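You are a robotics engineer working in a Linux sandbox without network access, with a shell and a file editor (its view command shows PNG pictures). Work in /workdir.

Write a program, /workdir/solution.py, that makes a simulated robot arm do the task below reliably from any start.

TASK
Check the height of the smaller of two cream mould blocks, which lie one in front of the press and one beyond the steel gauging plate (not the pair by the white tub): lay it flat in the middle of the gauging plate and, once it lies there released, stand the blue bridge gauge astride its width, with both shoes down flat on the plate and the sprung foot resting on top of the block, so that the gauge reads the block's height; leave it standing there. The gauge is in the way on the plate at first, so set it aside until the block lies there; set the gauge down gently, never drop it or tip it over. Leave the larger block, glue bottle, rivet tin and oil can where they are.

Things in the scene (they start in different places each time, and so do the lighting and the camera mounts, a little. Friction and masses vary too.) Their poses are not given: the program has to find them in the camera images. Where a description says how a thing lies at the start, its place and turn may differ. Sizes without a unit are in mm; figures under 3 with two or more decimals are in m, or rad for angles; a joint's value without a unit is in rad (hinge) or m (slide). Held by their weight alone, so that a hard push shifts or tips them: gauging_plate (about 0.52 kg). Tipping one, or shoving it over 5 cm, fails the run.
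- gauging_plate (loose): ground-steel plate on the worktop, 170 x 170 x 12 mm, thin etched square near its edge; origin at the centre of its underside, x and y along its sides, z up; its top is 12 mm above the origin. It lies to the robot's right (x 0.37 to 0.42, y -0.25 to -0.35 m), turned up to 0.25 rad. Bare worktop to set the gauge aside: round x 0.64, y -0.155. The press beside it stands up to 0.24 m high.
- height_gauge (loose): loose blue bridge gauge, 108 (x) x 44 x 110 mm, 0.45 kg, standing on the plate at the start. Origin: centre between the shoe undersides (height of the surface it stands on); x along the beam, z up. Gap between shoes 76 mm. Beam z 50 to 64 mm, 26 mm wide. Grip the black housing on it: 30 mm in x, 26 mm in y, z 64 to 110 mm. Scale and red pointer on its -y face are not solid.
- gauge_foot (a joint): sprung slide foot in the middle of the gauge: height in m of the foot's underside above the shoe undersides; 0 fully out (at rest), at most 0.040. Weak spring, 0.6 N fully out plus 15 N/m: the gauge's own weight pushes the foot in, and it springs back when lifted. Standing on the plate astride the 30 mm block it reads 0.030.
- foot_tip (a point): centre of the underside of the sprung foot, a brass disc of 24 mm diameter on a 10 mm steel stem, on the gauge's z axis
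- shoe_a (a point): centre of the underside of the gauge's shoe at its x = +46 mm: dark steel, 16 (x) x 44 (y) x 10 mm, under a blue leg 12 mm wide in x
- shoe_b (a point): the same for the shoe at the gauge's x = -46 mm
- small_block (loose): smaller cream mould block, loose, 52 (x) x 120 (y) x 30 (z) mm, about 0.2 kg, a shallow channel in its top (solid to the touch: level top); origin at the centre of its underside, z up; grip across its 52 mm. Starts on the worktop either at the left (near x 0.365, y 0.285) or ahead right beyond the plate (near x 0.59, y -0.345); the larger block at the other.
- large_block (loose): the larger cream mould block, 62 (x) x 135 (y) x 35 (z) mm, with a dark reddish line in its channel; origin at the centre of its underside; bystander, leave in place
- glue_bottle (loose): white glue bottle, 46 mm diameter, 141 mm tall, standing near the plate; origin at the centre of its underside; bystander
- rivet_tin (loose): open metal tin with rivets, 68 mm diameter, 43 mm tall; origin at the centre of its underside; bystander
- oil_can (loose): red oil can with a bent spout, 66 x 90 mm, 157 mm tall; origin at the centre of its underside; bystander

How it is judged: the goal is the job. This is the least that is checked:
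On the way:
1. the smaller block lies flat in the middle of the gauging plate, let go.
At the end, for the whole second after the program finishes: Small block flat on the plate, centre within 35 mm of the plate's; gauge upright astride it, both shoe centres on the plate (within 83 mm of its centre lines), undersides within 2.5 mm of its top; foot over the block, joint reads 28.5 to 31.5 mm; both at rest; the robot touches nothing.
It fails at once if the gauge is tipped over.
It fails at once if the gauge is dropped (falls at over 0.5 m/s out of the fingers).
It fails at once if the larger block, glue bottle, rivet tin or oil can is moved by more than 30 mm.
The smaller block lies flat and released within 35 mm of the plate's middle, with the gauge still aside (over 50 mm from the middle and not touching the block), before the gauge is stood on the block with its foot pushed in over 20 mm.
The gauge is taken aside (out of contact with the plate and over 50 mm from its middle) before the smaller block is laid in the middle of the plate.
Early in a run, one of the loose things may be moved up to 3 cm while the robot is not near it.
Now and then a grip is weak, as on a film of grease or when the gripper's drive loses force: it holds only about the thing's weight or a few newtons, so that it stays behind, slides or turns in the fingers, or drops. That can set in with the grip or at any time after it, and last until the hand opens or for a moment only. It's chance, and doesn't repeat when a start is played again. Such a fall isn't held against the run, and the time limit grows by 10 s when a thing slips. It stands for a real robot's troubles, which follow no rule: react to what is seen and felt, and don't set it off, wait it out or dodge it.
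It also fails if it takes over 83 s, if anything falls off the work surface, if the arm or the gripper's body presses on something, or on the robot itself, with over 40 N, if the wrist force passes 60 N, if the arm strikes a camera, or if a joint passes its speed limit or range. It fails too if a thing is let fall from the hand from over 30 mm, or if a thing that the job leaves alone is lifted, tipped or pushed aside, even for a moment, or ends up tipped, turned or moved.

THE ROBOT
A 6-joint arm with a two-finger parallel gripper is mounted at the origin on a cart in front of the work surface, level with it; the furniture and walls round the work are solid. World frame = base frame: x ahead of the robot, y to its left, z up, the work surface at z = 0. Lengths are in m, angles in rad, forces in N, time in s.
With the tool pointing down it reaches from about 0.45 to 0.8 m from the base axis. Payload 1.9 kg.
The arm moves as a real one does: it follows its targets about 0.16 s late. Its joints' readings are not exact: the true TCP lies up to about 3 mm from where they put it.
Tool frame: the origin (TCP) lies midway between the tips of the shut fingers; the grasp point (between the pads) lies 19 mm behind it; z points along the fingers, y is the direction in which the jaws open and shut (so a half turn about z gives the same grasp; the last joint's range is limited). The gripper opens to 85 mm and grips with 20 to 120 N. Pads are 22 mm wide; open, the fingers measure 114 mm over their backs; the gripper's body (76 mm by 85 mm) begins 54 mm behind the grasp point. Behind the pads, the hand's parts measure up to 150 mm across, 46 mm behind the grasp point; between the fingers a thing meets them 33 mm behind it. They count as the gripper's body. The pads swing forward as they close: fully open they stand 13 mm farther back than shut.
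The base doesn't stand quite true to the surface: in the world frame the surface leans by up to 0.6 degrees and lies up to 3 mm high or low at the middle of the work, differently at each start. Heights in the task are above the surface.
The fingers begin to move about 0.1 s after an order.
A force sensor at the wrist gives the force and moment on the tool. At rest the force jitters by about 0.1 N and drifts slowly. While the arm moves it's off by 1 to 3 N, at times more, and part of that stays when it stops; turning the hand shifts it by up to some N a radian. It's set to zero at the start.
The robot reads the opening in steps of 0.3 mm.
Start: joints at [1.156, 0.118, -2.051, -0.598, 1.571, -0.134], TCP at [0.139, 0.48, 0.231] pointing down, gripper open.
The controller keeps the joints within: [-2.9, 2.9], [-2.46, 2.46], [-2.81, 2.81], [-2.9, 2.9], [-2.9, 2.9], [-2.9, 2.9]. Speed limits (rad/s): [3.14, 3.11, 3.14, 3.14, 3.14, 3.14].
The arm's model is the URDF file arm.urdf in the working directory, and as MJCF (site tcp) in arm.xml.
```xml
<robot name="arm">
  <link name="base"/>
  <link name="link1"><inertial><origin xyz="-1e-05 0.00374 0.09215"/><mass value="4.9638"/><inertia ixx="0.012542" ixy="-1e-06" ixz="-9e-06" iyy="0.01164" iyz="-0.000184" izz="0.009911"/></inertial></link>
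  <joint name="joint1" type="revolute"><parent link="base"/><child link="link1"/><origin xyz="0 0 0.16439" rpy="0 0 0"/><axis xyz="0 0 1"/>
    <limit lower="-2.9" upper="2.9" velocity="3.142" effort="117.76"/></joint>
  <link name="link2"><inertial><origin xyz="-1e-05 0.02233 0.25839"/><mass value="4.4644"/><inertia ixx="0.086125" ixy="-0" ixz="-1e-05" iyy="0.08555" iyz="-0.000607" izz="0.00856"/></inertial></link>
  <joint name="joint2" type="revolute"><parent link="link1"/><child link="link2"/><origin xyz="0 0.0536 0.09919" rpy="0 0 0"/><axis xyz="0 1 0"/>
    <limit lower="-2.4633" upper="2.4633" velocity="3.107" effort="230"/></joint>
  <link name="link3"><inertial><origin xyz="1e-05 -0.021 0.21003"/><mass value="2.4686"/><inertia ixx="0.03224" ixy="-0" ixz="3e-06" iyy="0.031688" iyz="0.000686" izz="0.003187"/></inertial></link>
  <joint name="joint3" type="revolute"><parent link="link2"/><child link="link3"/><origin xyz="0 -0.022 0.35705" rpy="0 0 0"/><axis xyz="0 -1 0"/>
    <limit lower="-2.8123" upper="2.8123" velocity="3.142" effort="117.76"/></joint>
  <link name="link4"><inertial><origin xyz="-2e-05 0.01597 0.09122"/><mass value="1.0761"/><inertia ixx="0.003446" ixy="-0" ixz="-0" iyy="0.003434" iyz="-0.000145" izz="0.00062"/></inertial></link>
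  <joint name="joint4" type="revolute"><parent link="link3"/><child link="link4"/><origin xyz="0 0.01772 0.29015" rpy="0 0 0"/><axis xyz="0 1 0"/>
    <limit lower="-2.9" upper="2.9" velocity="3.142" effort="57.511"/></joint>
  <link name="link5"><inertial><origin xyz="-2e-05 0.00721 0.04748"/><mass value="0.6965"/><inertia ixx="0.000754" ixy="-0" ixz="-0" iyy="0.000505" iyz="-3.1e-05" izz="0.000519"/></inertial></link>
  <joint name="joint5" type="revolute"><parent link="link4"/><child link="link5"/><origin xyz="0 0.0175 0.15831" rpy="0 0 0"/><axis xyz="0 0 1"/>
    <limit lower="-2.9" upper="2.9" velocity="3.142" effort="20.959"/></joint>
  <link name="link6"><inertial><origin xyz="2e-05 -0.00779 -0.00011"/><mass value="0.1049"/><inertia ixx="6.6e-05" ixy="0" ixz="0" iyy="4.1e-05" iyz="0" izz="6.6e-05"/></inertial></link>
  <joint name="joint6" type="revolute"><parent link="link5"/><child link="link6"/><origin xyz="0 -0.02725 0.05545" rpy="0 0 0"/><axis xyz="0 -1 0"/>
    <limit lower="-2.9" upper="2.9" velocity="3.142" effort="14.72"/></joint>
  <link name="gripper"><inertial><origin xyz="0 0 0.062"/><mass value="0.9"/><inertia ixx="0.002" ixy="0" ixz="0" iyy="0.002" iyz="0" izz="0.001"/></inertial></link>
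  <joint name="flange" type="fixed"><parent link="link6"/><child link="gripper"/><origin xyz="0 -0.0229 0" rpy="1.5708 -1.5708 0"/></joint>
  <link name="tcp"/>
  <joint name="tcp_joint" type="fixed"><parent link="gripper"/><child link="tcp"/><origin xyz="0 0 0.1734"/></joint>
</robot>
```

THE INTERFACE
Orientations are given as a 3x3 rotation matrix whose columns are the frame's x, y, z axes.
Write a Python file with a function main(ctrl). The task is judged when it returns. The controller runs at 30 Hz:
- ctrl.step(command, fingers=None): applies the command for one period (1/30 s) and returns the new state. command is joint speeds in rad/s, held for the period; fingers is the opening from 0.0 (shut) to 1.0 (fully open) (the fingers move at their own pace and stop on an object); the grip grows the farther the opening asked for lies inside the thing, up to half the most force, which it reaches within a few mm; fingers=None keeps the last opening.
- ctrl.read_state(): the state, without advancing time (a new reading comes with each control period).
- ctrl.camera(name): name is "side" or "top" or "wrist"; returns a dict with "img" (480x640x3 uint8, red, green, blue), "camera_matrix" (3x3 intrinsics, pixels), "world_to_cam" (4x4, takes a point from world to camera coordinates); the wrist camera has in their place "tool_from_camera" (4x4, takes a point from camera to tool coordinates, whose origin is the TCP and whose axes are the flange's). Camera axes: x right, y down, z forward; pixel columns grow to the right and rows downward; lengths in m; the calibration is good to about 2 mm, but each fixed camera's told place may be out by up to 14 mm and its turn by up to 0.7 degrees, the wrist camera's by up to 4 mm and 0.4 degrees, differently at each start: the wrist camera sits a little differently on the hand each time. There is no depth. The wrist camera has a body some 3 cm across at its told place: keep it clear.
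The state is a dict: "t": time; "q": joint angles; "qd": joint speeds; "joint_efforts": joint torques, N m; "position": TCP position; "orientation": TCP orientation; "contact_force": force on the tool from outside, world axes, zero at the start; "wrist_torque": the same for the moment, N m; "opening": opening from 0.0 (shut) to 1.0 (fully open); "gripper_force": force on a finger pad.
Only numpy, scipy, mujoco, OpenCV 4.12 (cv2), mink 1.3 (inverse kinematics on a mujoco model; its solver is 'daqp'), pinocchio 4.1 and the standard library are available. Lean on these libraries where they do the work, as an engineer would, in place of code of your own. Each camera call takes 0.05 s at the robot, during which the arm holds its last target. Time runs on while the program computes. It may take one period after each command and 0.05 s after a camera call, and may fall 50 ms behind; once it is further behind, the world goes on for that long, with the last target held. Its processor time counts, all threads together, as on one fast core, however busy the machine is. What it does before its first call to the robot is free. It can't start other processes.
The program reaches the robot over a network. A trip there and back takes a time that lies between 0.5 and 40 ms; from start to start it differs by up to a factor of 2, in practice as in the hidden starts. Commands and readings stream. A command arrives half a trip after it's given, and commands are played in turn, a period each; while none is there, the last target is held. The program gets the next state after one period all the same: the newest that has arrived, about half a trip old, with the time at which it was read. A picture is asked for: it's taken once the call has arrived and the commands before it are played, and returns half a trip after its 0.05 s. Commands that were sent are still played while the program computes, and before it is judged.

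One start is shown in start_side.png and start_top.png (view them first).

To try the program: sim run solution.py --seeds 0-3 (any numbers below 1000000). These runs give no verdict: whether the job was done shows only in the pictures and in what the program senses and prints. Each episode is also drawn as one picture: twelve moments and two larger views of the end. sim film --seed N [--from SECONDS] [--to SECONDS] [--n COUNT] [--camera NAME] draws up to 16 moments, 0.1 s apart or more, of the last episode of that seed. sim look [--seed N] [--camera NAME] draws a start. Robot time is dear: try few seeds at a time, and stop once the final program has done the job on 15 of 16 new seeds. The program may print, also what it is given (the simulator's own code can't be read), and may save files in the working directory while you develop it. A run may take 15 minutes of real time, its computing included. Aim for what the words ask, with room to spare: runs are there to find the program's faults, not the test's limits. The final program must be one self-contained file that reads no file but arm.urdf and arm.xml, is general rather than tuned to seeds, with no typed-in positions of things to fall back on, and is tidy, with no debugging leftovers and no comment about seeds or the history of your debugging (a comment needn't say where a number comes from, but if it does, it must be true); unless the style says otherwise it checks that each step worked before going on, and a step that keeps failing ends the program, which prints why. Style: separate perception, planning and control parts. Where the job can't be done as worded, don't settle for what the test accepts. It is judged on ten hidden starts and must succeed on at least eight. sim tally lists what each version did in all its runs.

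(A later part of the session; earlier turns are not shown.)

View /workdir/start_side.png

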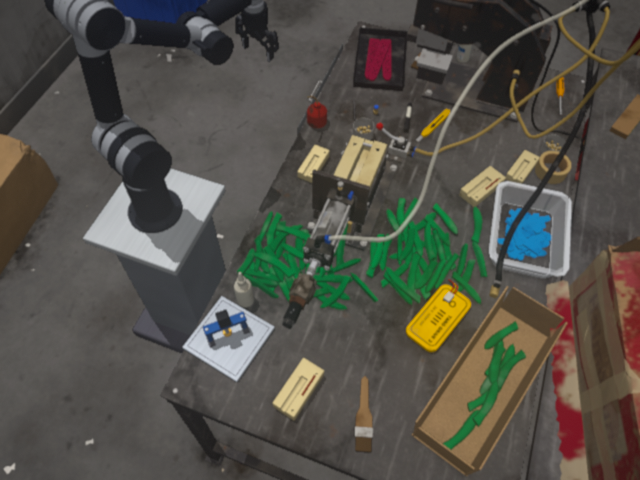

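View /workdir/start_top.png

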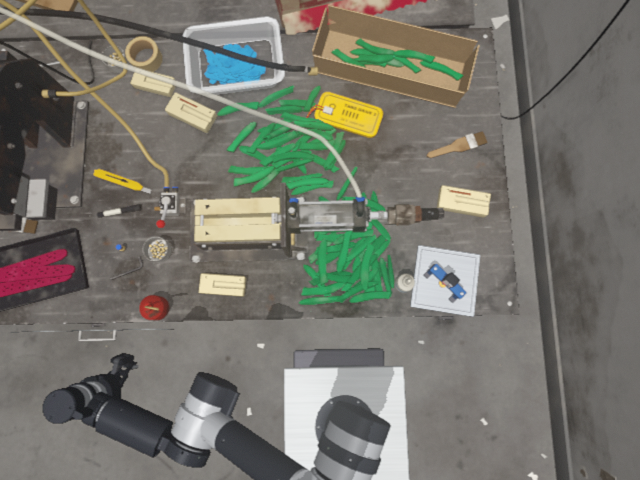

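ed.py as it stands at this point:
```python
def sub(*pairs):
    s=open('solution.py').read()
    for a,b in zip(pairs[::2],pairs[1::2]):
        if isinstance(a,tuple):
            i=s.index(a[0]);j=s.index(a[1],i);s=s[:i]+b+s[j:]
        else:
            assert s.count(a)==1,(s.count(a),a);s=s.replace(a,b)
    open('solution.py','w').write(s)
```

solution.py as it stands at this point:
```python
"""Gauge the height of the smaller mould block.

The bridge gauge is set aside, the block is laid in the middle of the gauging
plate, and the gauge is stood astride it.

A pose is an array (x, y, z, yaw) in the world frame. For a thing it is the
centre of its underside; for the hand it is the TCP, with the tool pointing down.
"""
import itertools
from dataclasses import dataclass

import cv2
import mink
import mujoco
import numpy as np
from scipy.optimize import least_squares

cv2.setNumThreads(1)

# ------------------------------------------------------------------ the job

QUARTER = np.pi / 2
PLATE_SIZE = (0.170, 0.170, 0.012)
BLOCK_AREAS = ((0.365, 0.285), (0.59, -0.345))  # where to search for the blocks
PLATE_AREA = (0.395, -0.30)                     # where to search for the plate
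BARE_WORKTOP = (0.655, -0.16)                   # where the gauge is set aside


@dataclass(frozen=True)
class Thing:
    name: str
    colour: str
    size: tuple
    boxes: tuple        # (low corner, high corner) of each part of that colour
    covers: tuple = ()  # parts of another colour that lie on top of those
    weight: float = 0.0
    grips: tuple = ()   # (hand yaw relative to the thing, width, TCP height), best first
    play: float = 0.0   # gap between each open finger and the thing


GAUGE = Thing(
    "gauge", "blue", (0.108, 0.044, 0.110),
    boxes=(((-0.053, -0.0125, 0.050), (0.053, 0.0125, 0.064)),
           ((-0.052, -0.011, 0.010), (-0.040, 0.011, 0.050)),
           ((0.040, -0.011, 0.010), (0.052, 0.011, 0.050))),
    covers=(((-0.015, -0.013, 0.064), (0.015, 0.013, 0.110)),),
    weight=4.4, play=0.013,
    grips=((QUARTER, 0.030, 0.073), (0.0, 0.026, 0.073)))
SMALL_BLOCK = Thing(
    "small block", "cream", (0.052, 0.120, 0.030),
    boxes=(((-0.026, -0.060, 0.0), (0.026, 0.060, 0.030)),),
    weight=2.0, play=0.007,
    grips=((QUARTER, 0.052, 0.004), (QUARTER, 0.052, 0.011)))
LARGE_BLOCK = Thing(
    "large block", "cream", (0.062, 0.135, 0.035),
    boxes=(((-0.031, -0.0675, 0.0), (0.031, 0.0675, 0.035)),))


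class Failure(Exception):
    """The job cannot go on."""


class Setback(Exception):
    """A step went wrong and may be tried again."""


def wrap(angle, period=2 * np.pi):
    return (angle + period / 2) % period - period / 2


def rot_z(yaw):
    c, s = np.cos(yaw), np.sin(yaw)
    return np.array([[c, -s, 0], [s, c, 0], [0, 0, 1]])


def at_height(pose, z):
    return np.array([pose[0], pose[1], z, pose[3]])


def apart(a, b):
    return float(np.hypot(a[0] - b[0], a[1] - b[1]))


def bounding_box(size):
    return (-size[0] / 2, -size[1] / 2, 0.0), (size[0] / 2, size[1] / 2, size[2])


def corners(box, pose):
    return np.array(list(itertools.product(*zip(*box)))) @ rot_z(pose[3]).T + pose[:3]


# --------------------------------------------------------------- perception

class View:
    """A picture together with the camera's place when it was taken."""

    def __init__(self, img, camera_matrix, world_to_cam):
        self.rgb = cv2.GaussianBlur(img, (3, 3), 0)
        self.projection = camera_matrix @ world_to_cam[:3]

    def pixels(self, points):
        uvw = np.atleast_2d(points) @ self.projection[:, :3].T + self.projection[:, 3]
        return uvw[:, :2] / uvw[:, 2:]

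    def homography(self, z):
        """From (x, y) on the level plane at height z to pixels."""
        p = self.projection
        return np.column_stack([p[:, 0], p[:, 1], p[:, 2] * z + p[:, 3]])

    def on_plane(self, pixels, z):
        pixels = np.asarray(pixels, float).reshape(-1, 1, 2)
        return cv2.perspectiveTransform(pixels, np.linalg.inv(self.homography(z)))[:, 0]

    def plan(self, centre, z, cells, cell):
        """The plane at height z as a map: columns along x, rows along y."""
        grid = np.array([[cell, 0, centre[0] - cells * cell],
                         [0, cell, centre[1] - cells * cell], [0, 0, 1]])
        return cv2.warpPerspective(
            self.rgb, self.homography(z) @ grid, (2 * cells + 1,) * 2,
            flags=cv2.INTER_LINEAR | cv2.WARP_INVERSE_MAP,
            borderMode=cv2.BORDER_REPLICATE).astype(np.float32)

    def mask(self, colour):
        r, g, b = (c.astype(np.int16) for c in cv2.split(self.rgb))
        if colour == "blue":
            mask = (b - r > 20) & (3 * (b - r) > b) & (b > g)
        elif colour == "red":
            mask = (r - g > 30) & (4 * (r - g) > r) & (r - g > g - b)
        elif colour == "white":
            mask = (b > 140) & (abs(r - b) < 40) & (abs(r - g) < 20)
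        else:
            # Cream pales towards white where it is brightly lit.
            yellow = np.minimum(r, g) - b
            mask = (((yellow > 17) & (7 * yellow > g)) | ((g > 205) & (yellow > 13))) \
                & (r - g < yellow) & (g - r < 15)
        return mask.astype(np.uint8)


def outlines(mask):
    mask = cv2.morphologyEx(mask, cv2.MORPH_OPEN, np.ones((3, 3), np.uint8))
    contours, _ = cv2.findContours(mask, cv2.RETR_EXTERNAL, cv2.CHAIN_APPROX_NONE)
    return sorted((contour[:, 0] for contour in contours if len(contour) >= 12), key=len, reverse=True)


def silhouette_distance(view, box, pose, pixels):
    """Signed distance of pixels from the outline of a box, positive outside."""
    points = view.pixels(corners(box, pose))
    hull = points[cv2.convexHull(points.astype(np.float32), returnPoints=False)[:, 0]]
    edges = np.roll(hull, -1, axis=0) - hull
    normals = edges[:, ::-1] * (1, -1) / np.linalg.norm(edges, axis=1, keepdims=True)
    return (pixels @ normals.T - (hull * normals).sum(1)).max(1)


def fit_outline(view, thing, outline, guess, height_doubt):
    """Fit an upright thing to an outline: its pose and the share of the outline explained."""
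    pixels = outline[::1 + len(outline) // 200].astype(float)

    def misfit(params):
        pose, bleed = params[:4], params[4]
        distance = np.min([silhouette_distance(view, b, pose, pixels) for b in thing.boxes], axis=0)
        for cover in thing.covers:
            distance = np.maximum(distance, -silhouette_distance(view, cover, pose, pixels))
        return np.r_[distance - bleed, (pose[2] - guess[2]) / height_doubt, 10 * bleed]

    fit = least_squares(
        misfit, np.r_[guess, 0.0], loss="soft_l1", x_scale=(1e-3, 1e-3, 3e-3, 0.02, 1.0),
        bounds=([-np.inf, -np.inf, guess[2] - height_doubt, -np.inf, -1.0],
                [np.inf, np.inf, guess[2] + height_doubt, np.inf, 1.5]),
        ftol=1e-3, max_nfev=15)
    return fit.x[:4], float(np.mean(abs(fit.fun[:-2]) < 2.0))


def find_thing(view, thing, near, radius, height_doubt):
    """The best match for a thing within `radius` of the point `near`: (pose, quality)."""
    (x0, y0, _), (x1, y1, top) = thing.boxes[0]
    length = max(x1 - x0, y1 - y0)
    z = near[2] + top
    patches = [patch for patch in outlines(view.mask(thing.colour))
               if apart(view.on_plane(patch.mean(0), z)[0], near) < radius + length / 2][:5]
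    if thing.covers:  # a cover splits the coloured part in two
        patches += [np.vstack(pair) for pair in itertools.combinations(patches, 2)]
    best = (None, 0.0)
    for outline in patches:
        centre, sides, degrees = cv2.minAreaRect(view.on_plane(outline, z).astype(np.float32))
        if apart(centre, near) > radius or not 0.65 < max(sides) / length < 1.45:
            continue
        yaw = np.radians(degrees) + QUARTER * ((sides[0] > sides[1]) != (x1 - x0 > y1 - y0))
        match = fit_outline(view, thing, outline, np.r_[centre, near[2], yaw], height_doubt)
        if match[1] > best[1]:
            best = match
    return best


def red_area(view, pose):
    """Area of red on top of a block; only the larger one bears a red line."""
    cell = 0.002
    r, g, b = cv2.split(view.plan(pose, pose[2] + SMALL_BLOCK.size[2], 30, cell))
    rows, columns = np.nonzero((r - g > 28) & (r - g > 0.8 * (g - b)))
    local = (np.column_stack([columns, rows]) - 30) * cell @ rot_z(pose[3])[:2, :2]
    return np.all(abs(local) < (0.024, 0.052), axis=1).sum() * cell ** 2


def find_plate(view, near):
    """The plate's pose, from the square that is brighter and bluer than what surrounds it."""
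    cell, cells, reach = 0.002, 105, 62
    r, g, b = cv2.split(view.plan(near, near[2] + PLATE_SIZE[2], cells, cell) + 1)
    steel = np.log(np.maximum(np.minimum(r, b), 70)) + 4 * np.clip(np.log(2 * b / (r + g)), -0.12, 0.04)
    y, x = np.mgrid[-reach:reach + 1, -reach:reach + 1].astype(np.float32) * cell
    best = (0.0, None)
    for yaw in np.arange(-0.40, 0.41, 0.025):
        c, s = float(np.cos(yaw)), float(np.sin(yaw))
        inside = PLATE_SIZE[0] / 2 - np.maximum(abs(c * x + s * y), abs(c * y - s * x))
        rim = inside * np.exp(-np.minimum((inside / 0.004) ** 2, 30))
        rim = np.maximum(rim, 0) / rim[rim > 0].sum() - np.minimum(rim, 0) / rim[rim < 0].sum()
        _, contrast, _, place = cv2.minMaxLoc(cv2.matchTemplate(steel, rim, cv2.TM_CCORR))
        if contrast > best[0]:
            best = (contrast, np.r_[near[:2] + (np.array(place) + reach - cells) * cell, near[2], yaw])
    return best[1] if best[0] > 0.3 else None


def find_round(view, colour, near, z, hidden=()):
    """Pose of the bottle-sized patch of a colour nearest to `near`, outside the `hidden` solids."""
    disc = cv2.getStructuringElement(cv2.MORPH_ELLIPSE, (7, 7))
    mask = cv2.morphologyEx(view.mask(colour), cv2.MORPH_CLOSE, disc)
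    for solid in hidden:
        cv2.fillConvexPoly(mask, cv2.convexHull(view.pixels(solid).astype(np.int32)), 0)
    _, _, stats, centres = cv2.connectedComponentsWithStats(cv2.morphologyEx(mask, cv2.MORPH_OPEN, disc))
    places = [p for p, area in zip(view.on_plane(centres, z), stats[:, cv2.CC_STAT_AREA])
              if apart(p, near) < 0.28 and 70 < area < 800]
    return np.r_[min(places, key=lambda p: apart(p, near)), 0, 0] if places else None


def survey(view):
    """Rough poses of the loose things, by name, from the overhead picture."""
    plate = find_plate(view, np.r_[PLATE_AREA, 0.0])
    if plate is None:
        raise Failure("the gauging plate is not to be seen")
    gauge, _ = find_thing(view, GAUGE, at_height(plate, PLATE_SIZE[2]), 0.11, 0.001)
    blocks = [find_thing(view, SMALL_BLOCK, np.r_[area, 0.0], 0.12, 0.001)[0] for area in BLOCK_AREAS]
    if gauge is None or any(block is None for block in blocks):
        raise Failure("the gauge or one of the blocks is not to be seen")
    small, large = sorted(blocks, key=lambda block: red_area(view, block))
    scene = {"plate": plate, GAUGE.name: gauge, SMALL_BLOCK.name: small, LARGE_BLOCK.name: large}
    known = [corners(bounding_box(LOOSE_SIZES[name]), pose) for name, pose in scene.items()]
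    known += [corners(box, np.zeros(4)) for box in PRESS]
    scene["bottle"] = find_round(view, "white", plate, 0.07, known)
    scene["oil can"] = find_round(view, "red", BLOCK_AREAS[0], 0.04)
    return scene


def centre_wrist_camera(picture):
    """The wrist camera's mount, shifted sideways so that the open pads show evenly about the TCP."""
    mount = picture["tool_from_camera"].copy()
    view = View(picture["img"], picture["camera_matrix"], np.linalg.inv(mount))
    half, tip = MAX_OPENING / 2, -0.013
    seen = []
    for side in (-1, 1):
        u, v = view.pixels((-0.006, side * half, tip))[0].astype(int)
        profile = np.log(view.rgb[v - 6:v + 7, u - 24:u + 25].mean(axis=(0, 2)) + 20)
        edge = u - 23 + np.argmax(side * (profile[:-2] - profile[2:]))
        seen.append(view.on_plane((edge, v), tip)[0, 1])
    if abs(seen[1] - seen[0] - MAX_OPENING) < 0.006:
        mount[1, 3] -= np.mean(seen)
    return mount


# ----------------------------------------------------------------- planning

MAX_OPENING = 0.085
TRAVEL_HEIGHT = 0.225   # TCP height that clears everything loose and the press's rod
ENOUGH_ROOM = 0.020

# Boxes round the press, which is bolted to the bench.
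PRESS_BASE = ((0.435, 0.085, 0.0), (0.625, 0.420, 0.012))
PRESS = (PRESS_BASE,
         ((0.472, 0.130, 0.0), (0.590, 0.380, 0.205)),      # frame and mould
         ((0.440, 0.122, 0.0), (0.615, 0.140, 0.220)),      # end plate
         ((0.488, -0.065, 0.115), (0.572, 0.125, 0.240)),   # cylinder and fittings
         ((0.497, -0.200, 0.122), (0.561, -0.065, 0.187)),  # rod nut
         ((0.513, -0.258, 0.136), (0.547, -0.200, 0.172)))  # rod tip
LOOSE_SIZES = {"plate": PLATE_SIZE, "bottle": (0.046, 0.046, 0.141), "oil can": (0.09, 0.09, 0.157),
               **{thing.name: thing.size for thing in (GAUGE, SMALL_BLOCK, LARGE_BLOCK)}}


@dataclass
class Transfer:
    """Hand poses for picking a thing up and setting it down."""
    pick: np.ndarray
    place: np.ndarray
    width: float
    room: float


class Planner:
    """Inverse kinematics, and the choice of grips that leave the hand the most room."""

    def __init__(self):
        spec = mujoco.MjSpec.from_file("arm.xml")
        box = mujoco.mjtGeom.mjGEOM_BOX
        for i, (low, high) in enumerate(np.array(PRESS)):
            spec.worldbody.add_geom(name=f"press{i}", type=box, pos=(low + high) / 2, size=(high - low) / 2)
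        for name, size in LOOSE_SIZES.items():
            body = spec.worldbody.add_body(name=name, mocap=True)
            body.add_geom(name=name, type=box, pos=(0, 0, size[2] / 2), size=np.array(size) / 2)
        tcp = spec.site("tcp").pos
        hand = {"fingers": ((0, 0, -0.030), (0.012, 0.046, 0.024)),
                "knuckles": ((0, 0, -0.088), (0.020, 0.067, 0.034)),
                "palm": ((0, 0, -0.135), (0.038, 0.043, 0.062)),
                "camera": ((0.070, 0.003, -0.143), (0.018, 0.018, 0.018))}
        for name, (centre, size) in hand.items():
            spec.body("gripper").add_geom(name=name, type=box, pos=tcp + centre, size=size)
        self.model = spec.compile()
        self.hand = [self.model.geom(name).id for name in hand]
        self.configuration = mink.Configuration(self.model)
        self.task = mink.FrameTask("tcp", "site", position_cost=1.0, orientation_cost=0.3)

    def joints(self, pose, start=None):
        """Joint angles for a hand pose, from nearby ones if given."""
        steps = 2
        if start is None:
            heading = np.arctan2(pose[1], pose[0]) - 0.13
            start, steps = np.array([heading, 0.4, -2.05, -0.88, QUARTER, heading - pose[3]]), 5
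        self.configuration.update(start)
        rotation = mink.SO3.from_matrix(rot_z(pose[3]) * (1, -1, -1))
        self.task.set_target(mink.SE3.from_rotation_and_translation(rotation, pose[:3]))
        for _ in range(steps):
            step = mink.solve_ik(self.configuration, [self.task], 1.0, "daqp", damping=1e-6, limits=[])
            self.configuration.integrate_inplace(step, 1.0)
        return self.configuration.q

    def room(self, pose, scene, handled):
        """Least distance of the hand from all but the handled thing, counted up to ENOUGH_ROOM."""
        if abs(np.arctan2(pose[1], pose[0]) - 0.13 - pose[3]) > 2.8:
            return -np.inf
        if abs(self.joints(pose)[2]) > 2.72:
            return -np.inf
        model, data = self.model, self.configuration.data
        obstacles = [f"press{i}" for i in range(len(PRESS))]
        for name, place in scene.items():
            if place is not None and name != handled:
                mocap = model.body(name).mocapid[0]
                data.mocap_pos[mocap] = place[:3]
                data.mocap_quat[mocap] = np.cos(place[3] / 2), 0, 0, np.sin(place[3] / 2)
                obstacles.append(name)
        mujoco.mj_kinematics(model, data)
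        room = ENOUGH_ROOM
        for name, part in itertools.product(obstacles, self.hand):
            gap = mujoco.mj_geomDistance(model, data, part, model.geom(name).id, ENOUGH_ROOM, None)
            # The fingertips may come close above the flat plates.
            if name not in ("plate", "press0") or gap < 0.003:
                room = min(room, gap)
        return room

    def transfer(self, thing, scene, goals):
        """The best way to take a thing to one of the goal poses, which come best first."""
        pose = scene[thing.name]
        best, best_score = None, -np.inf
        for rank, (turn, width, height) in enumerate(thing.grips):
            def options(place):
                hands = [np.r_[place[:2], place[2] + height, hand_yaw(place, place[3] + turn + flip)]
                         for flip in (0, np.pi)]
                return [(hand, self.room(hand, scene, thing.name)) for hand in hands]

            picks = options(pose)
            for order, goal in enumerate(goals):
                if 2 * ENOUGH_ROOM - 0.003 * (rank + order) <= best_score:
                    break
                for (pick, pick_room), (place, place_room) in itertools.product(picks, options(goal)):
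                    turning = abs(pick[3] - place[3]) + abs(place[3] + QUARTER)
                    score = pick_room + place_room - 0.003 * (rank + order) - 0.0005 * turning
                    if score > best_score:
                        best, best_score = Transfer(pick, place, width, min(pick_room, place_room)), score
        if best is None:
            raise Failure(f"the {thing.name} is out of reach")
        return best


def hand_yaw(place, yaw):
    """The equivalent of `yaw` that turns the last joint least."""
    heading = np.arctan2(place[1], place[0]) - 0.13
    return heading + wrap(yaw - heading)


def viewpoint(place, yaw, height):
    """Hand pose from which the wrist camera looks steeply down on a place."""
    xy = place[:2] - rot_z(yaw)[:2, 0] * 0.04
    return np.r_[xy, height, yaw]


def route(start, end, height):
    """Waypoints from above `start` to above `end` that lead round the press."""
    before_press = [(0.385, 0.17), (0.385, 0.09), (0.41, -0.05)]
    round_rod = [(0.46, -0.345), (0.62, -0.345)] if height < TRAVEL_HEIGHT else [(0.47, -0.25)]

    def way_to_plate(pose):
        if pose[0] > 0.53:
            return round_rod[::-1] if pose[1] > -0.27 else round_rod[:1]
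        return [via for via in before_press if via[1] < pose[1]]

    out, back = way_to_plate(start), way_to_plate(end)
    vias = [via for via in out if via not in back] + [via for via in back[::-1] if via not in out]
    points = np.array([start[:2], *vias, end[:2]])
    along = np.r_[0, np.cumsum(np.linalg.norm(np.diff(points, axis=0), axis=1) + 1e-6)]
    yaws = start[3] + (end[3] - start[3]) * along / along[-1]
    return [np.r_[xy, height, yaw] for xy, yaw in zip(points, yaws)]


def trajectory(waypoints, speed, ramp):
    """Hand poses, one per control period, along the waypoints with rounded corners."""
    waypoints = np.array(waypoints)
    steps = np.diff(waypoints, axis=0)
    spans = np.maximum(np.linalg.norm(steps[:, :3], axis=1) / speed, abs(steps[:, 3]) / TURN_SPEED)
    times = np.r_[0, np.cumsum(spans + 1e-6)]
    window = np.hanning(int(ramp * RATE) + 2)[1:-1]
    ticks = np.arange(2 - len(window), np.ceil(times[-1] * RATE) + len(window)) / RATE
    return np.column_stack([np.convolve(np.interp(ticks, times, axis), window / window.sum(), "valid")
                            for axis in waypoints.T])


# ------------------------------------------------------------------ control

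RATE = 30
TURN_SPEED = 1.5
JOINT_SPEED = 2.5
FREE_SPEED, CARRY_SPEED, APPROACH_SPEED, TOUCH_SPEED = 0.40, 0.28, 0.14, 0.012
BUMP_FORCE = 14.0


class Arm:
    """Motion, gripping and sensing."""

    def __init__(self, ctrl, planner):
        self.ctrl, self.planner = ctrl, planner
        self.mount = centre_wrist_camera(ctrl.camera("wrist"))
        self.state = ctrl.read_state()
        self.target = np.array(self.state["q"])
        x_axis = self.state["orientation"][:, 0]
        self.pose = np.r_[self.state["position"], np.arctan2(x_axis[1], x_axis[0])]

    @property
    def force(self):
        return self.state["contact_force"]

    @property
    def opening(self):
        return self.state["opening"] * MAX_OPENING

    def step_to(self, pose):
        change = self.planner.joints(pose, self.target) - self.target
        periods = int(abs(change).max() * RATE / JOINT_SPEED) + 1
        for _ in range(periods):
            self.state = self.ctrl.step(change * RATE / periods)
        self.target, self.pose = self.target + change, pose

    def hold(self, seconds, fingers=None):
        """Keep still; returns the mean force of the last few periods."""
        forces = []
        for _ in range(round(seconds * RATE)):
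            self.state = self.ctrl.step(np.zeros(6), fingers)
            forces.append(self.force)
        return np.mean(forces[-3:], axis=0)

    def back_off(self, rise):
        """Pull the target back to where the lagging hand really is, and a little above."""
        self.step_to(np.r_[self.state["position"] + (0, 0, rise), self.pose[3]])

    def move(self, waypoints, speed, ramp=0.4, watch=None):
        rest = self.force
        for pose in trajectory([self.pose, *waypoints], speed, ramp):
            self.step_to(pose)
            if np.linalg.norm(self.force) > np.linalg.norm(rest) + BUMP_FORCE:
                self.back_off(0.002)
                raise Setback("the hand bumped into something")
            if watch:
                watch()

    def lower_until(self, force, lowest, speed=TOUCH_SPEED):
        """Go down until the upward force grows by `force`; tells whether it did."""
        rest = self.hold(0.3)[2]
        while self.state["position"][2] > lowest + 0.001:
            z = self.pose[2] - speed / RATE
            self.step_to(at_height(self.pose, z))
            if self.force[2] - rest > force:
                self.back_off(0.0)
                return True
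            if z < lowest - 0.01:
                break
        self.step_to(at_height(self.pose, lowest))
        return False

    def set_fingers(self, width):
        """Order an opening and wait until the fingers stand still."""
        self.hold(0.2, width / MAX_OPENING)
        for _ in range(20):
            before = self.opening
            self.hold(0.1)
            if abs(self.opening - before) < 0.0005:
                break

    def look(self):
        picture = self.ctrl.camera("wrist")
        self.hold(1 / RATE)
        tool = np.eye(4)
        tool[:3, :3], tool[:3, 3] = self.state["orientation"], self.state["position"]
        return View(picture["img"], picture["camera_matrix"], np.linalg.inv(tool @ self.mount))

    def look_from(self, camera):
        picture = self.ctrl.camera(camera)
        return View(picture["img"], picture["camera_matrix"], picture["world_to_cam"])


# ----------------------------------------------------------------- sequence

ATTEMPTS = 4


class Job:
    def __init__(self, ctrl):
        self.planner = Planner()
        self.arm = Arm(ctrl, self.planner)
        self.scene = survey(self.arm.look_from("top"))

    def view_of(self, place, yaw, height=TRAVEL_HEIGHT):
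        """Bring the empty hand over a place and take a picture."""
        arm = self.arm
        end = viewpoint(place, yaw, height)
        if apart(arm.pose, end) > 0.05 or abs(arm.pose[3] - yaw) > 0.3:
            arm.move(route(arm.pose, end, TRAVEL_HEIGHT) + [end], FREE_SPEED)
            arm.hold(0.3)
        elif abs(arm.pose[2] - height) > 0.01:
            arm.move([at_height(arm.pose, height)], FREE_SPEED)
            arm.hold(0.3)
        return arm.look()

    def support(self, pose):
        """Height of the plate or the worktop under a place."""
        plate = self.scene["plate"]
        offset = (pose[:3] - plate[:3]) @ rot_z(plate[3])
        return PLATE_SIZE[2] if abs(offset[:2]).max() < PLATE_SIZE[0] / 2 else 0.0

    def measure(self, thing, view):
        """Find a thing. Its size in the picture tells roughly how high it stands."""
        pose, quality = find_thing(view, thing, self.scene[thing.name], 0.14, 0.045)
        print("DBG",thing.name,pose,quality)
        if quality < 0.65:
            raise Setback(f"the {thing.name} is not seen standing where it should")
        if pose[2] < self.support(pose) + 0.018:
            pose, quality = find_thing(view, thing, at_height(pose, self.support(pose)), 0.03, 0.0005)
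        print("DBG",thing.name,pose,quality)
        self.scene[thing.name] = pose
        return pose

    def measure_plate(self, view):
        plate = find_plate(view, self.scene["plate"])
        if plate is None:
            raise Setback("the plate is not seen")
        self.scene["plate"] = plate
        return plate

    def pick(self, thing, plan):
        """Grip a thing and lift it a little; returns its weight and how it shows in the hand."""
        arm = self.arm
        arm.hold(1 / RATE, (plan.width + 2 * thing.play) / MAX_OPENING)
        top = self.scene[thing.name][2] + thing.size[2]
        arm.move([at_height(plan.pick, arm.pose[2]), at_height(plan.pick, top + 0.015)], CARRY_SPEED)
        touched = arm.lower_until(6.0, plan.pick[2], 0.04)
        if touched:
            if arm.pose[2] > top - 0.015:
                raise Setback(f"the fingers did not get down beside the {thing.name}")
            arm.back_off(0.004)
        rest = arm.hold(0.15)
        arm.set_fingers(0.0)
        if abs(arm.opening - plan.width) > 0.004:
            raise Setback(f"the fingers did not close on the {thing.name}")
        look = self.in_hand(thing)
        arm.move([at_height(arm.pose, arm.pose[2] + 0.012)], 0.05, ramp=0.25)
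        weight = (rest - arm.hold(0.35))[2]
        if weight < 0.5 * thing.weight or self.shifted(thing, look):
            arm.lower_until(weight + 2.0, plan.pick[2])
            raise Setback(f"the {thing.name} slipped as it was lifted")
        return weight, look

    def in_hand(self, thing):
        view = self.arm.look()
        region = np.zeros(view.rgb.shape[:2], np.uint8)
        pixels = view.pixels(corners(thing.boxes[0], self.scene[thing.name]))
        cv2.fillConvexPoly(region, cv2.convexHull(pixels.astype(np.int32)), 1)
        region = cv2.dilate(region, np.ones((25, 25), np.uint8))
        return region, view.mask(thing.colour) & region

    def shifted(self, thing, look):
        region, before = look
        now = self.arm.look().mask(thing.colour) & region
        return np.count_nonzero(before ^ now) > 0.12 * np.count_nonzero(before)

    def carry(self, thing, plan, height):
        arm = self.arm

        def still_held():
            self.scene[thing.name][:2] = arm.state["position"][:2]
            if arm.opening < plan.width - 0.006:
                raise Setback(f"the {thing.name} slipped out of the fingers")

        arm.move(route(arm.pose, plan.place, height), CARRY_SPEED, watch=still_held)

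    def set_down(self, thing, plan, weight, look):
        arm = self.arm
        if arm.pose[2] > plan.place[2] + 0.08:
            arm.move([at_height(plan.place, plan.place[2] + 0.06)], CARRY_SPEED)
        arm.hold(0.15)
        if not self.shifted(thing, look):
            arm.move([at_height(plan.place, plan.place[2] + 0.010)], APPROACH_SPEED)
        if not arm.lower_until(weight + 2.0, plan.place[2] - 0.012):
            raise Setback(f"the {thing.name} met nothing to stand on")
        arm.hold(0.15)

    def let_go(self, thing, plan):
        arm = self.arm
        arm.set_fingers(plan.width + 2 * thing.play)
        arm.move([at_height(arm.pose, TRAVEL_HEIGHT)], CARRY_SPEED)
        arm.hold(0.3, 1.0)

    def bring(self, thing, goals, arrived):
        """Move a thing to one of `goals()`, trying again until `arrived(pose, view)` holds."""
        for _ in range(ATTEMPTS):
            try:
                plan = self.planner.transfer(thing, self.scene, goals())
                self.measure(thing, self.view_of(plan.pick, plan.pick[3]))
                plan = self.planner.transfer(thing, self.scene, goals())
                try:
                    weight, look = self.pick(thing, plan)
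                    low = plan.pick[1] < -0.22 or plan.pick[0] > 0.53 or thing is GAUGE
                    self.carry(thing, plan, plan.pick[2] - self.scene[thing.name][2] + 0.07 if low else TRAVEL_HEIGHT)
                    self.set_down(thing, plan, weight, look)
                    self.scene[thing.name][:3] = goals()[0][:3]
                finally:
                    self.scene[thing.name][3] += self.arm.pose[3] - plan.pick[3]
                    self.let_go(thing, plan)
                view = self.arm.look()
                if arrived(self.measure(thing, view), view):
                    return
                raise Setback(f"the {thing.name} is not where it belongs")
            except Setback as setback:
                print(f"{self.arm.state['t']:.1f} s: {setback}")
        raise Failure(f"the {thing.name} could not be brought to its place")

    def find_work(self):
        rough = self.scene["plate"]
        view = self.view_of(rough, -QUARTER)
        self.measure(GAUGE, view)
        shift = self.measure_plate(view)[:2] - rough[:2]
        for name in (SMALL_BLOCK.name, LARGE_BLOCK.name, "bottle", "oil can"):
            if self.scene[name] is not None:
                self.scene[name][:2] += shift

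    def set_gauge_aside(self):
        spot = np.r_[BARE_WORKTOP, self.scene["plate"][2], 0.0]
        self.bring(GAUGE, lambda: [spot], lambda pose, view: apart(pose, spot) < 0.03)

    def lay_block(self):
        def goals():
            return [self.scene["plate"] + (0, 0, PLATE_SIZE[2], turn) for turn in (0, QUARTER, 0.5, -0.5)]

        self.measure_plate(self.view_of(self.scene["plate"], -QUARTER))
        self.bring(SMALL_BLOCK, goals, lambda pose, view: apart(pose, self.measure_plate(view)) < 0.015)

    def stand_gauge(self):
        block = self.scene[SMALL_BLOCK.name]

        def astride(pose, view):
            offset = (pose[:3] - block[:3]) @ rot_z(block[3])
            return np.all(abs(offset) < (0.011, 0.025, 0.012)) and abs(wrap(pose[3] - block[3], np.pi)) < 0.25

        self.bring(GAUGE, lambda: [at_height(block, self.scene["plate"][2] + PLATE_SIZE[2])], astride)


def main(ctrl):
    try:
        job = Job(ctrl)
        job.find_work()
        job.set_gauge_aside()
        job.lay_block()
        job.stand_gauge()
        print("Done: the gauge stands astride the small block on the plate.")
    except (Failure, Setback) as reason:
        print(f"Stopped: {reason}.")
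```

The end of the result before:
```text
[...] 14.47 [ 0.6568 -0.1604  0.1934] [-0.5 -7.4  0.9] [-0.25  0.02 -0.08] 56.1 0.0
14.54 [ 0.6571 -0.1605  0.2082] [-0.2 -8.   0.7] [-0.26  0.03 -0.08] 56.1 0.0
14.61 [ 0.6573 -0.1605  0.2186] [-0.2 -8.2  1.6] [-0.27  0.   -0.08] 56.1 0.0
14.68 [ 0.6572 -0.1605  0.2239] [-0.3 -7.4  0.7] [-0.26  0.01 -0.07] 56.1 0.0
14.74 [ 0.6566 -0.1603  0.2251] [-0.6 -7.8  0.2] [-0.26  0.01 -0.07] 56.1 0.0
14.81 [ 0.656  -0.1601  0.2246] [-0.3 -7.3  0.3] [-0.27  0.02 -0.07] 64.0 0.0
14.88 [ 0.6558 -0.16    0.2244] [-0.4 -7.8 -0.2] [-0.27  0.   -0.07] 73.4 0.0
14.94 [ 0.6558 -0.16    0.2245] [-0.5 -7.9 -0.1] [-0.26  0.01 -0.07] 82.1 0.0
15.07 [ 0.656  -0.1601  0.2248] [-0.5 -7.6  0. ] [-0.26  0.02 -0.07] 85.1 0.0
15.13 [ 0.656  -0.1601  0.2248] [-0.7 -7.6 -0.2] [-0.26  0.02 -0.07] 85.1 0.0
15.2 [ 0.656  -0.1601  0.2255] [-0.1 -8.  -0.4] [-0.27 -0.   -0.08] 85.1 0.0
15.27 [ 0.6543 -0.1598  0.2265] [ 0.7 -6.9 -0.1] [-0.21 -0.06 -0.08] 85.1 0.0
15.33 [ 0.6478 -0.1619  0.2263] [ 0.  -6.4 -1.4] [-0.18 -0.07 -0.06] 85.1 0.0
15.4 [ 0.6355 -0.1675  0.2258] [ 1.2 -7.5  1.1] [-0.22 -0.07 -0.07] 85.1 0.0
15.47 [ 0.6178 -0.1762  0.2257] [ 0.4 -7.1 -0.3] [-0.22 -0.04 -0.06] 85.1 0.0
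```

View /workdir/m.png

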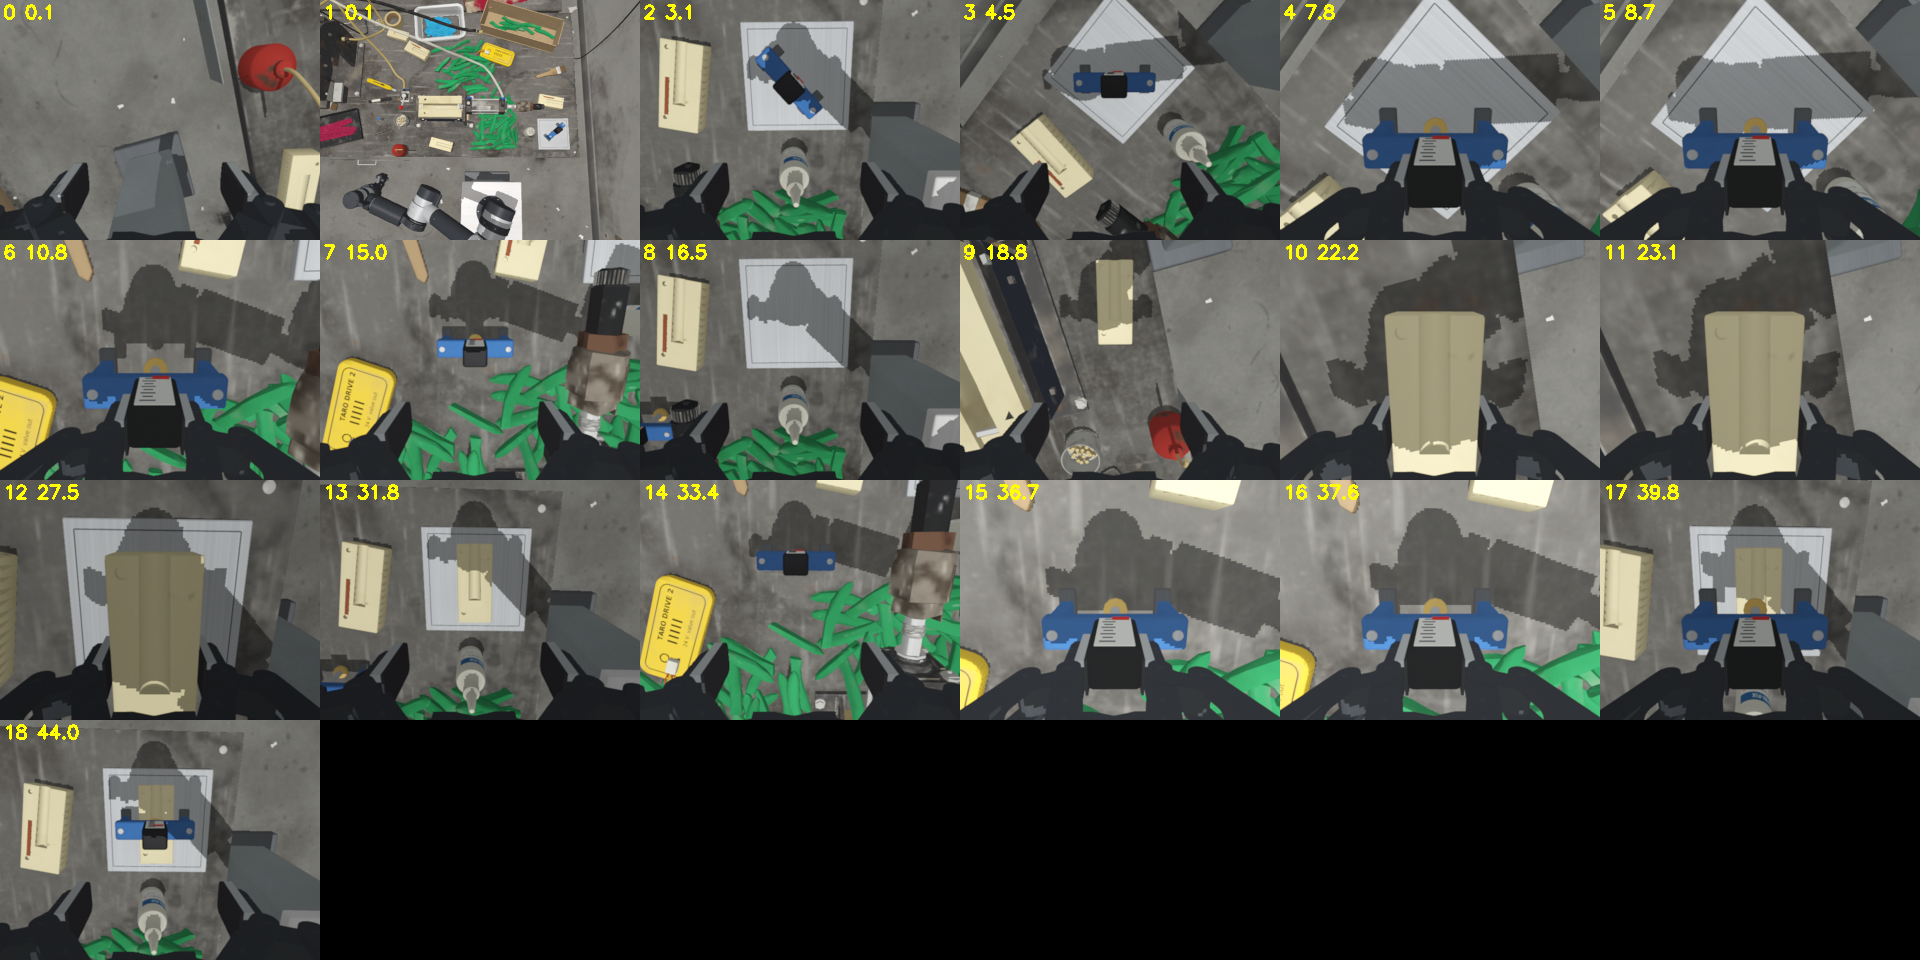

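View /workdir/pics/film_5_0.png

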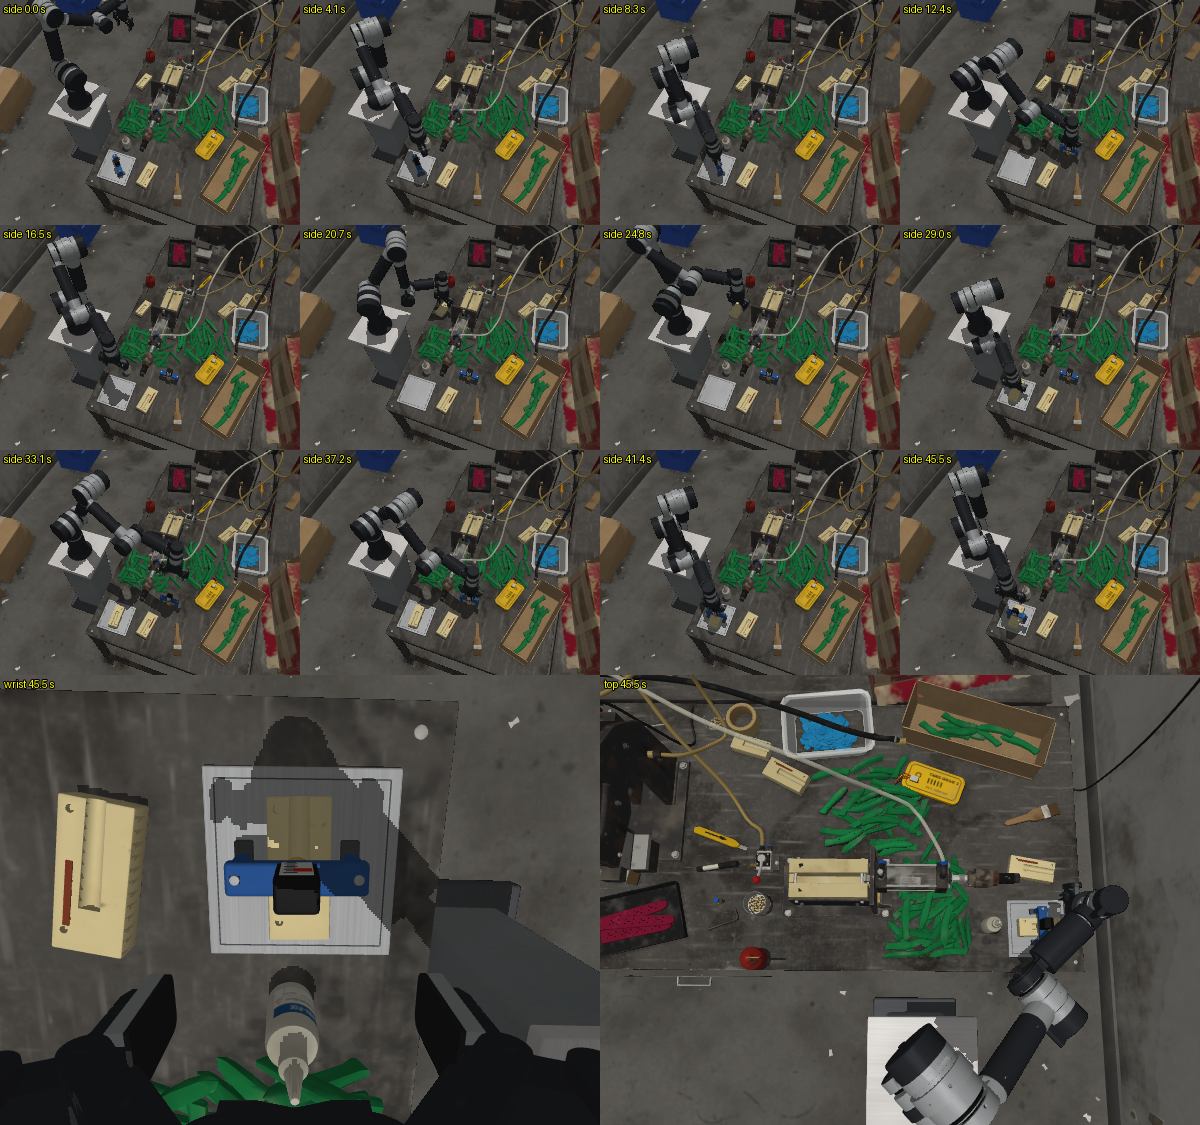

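```bash
cd /workdir; python - <<'E'
from ed import sub
sub(('    def move(self','    def set_fingers'),'''    def move(self, waypoints, speed, ramp=0.4, watch=None):
        usual = self.force  # follows the sensor's slow shifts
        for pose in trajectory([self.pose, *waypoints], speed, ramp):
            self.step_to(pose)
            if np.linalg.norm(self.force - usual) > BUMP_FORCE:
                self.back_off(0.002)
                raise Setback("the hand bumped into something")
            usual = usual + 0.03 * (self.force - usual)
            if watch:
                watch()

    def lower_until(self, force, lowest, speed=TOUCH_SPEED):
        """Go down, slowing towards `lowest`, until the upward force grows by `force`; tells whether it did."""
        rest = self.hold(0.3)[2]
        catching_up = 7
        while catching_up:
            left = self.pose[2] - lowest
            catching_up -= int(left < 1e-6)
            step = min(left, np.clip(4 * left, TOUCH_SPEED, speed) / RATE)
            self.step_to(at_height(self.pose, self.pose[2] - max(step, 0)))
            if self.force[2] - rest > force:
                self.back_off(0.0002)
                return True
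        return False

''',
'plan.pick[2], 0.04)','plan.pick[2], 0.05)',
'from dataclasses import dataclass','from dataclasses import dataclass, replace',
'LARGE_BLOCK = Thing(','''SPANNED_BLOCK = replace(SMALL_BLOCK, covers=GAUGE.boxes[:1] + GAUGE.covers)
LARGE_BLOCK = Thing(''',
('    def let_go','    def find_work'),'''    def let_go(self, thing, plan):
        arm = self.arm
        arm.set_fingers(plan.width + 2 * thing.play)
        arm.move([at_height(arm.pose, TRAVEL_HEIGHT)], CARRY_SPEED)
        arm.hold(0.3, 1.0)

    def transfer(self, thing, plan):
        arm = self.arm
        low = plan.pick[1] < -0.22 or plan.pick[0] > 0.53 or thing is GAUGE
        height = plan.pick[2] - self.scene[thing.name][2] + 0.07 if low else TRAVEL_HEIGHT
        weight = None
        try:
            weight, look = self.pick(thing, plan)
            self.carry(thing, plan, height)
            self.set_down(thing, plan, weight, look)
        except Setback as setback:
            held = weight is not None and arm.opening > plan.width - 0.006
            if held and not arm.lower_until(weight + 2.0, plan.place[2] - 0.025):
                raise Failure(f"{setback}, and there is nowhere to set the {thing.name} down") from None
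            self.let_go(thing, plan)
            raise
        finally:
            self.scene[thing.name] = np.r_[arm.pose[:2], self.support(arm.pose),
                                           self.scene[thing.name][3] + arm.pose[3] - plan.pick[3]]
        self.let_go(thing, plan)

    def bring(self, thing, goals, arrived):
        """Move a thing to one of `goals()`, trying again until `arrived(pose, view)` holds."""
        for _ in range(ATTEMPTS):
            try:
                plan = self.planner.transfer(thing, self.scene, goals())
                self.measure(thing, self.view_of(plan.pick, plan.pick[3]))
                self.transfer(thing, self.planner.transfer(thing, self.scene, goals()))
                view = self.arm.look()
                if arrived(self.measure(thing, view), view):
                    return
                raise Setback(f"the {thing.name} is not where it belongs")
            except Setback as setback:
                print(f"{self.arm.state['t']:.1f} s: {setback}")
        raise Failure(f"the {thing.name} could not be brought to its place")

''',
'''            self.scene[thing.name][:2] = arm.state["position"][:2]
''','',
('    def stand_gauge','def main'),'''    def stand_gauge(self):
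        def astride(pose, view):
            block = self.measure(SPANNED_BLOCK, view)
            offset = (pose[:3] - block[:3]) @ rot_z(block[3])
            return np.all(abs(offset) < (0.011, 0.025, 0.005)) and abs(wrap(pose[3] - block[3], np.pi)) < 0.25

        self.bring(GAUGE, lambda: [self.scene[SMALL_BLOCK.name]], astride)


''',
'''        print("DBG",thing.name,pose,quality)
        self.scene''','        self.scene')
E
cat solution.py wrap.txt > dev.py; sim run dev.py --seeds 1-6
```

```text
seed 1: ran (21.04 s, 0.12 s of it while the program computed)
  peaks (forces smoothed over 0.04 s; joint_speed as a share of its limit): {'wrist_N': 9.0, 'joint_speed': 0.47}
  printed:
    DBG gauge [ 0.39   -0.3319  0.01    1.6288] 1.0
    DBG gauge [ 0.3932 -0.3352  0.0107  1.6306] 0.9774011299435028
    DBG gauge [ 0.6567 -0.1594 -0.0052  0.0003] 0.9602272727272727
    DBG small block [0.3853 0.2216 0.0373 0.0509] 0.45549738219895286
    19.5 s: the small block is not seen standing where it should
    DBG small block [0.3847 0.2221 0.0416 0.0542] 0.5
    19.6 s: the small block is not seen standing where it should
    DBG small block [0.3853 0.2215 0.0377 0.0607] 0.49222797927461137
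    19.6 s: the small block is not seen standing where it should
    DBG small block [0.3846 0.222  0.0415 0.0528] 0.47150259067357514
    19.7 s: the small block is not seen standing where it should
    Stopped: the small block could not be brought to its place.
    log b902
seed 2: ran (42.05 s, 0.07 s of it while the program computed)
  peaks (forces smoothed over 0.04 s; joint_speed as a share of its limit): {'wrist_N': 8.86, 'joint_speed': 0.49}
  printed:
    DBG gauge [ 0.4095 -0.359  -0.0004  0.654 ] 0.8809523809523809
    DBG gauge [ 0.4068 -0.3594  0.0012  0.6533] 0.9834254143646409
    DBG gauge [ 0.6557 -0.1576 -0.0081  0.0001] 0.9774011299435028
    DBG small block [ 0.6605 -0.2515 -0.0029  2.7045] 1.0
    DBG small block [ 0.3936 -0.3449  0.0055  3.0931] 1.0
    DBG gauge [ 0.6556 -0.158  -0.0079  3.1419] 1.0
    DBG gauge [ 0.3939 -0.3452 -0.0006  3.0924] 0.9337016574585635
    DBG small block [ 0.3936 -0.3446 -0.0034  3.0928] 0.8705882352941177
    Done: the gauge stands astride the small block on the plate.
    log c893
seed 3: ran (42.88 s, 0.14 s of it while the program computed)
  peaks (forces smoothed over 0.04 s; joint_speed as a share of its limit): {'wrist_N': 13.52, 'joint_speed': 0.47}
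  printed:
    DBG gauge [ 0.3671 -0.3671  0.0018  1.7632] 0.9086021505376344
    DBG gauge [ 0.3688 -0.369   0.0029  1.7639] 0.9617486338797814
    DBG gauge [ 0.6567 -0.1592 -0.0041  0.0032] 0.9788732394366197
    DBG small block [ 0.6201 -0.347  -0.0037  2.7366] 1.0
    DBG small block [ 0.3948 -0.3682  0.0024  0.1017] 1.0
    DBG gauge [ 0.6569 -0.1593 -0.0041  0.0027] 0.9833333333333333
    DBG gauge [ 0.3964 -0.3696  0.0017  0.099 ] 0.9305555555555556
    DBG small block [ 0.3948 -0.3688  0.0007  0.0978] 0.8713450292397661
    Done: the gauge stands astride the small block on the plate.
    log bcf7
seed 4: ran (47.17 s, 0.15 s of it while the program computed)
  peaks (forces smoothed over 0.04 s; joint_speed as a share of its limit): {'wrist_N': 10.34, 'joint_speed': 0.35}
  printed:
    DBG gauge [ 0.4573 -0.3308  0.0074  0.1055] 1.0
    DBG gauge [ 0.4572 -0.3308  0.0073  0.1062] 1.0
    DBG gauge [ 0.6564 -0.1581 -0.0059  0.0034] 0.9717514124293786
    DBG small block [ 0.3991  0.3163 -0.0011  3.1109] 1.0
    DBG small block [ 0.4445 -0.3209 -0.0008  2.931 ] 0.6545454545454545
    DBG gauge [ 0.6568 -0.1584 -0.0054  0.0018] 0.9776536312849162
    DBG gauge [ 0.445  -0.324   0.0081  2.9386] 0.9395604395604396
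    DBG small block [ 0.444  -0.3229  0.0019  2.936 ] 0.9135135135135135
    Done: the gauge stands astride the small block on the plate.
    log d89d
seed 5: ran (40.27 s, 0.12 s of it while the program computed)
  peaks (forces smoothed over 0.04 s; joint_speed as a share of its limit): {'wrist_N': 12.87, 'joint_speed': 0.4}
  printed:
    DBG gauge [ 0.3612 -0.2864  0.0026  3.0644] 1.0
    DBG gauge [ 0.361  -0.2863  0.002   3.0652] 1.0
    DBG gauge [ 0.6565 -0.1582 -0.0099  0.0062] 0.9542857142857143
    DBG small block [ 0.4887 -0.3757 -0.0074  2.5218] 1.0
    DBG small block [ 0.3793 -0.2789 -0.0002  3.1167] 1.0
    DBG gauge [ 0.6563 -0.1585 -0.0085  3.1459] 0.9774011299435028
    DBG gauge [ 0.3802 -0.2796 -0.0008  3.1184] 0.9273743016759777
    DBG small block [ 0.3794 -0.2786 -0.0057  3.1139] 0.8941176470588236
    Done: the gauge stands astride the small block on the plate.
    log 0f1a
seed 6: ran (36.68 s, 0.07 s of it while the program computed)
  peaks (forces smoothed over 0.04 s; joint_speed as a share of its limit): {'wrist_N': 8.76, 'joint_speed': 0.37}
  printed:
    DBG gauge [ 0.3719 -0.2903  0.0064  2.7957] 0.8518518518518519
    DBG gauge [ 0.3734 -0.2913  0.0123  2.7994] 0.9732620320855615
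    DBG gauge [ 0.6563 -0.1599 -0.001   3.1408] 0.9444444444444444
    DBG small block [0.393  0.3173 0.0043 2.838 ] 1.0
    DBG small block [ 0.3872 -0.299  -0.0232  0.1586] 0.2193877551020408
    35.1 s: the small block is not seen standing where it should
    DBG small block [ 0.3867 -0.2984 -0.0254  0.1536] 0.30927835051546393
    35.2 s: the small block is not seen standing where it should
    DBG small block [ 0.3866 -0.2979 -0.0266  0.1598] 0.27692307692307694
    35.3 s: the small block is not seen standing where it should
    DBG small block [ 0.3865 -0.2984 -0.0251  0.1538] 0.3229166666666667
    35.4 s: the small block is not seen standing where it should
    Stopped: the small block could not be brought to its place.
    log ff16
seed 1 drawn, picture: /workdir/pics/film_11_1.png
seed 2 drawn, picture: /workdir/pics/film_11_2.png
seed 3 drawn, picture: /workdir/pics/film_11_3.png
seed 4 drawn, picture: /workdir/pics/film_11_4.png
seed 5 drawn, picture: /workdir/pics/film_11_5.png
seed 6 drawn, picture: /workdir/pics/film_11_6.png
6 run
```

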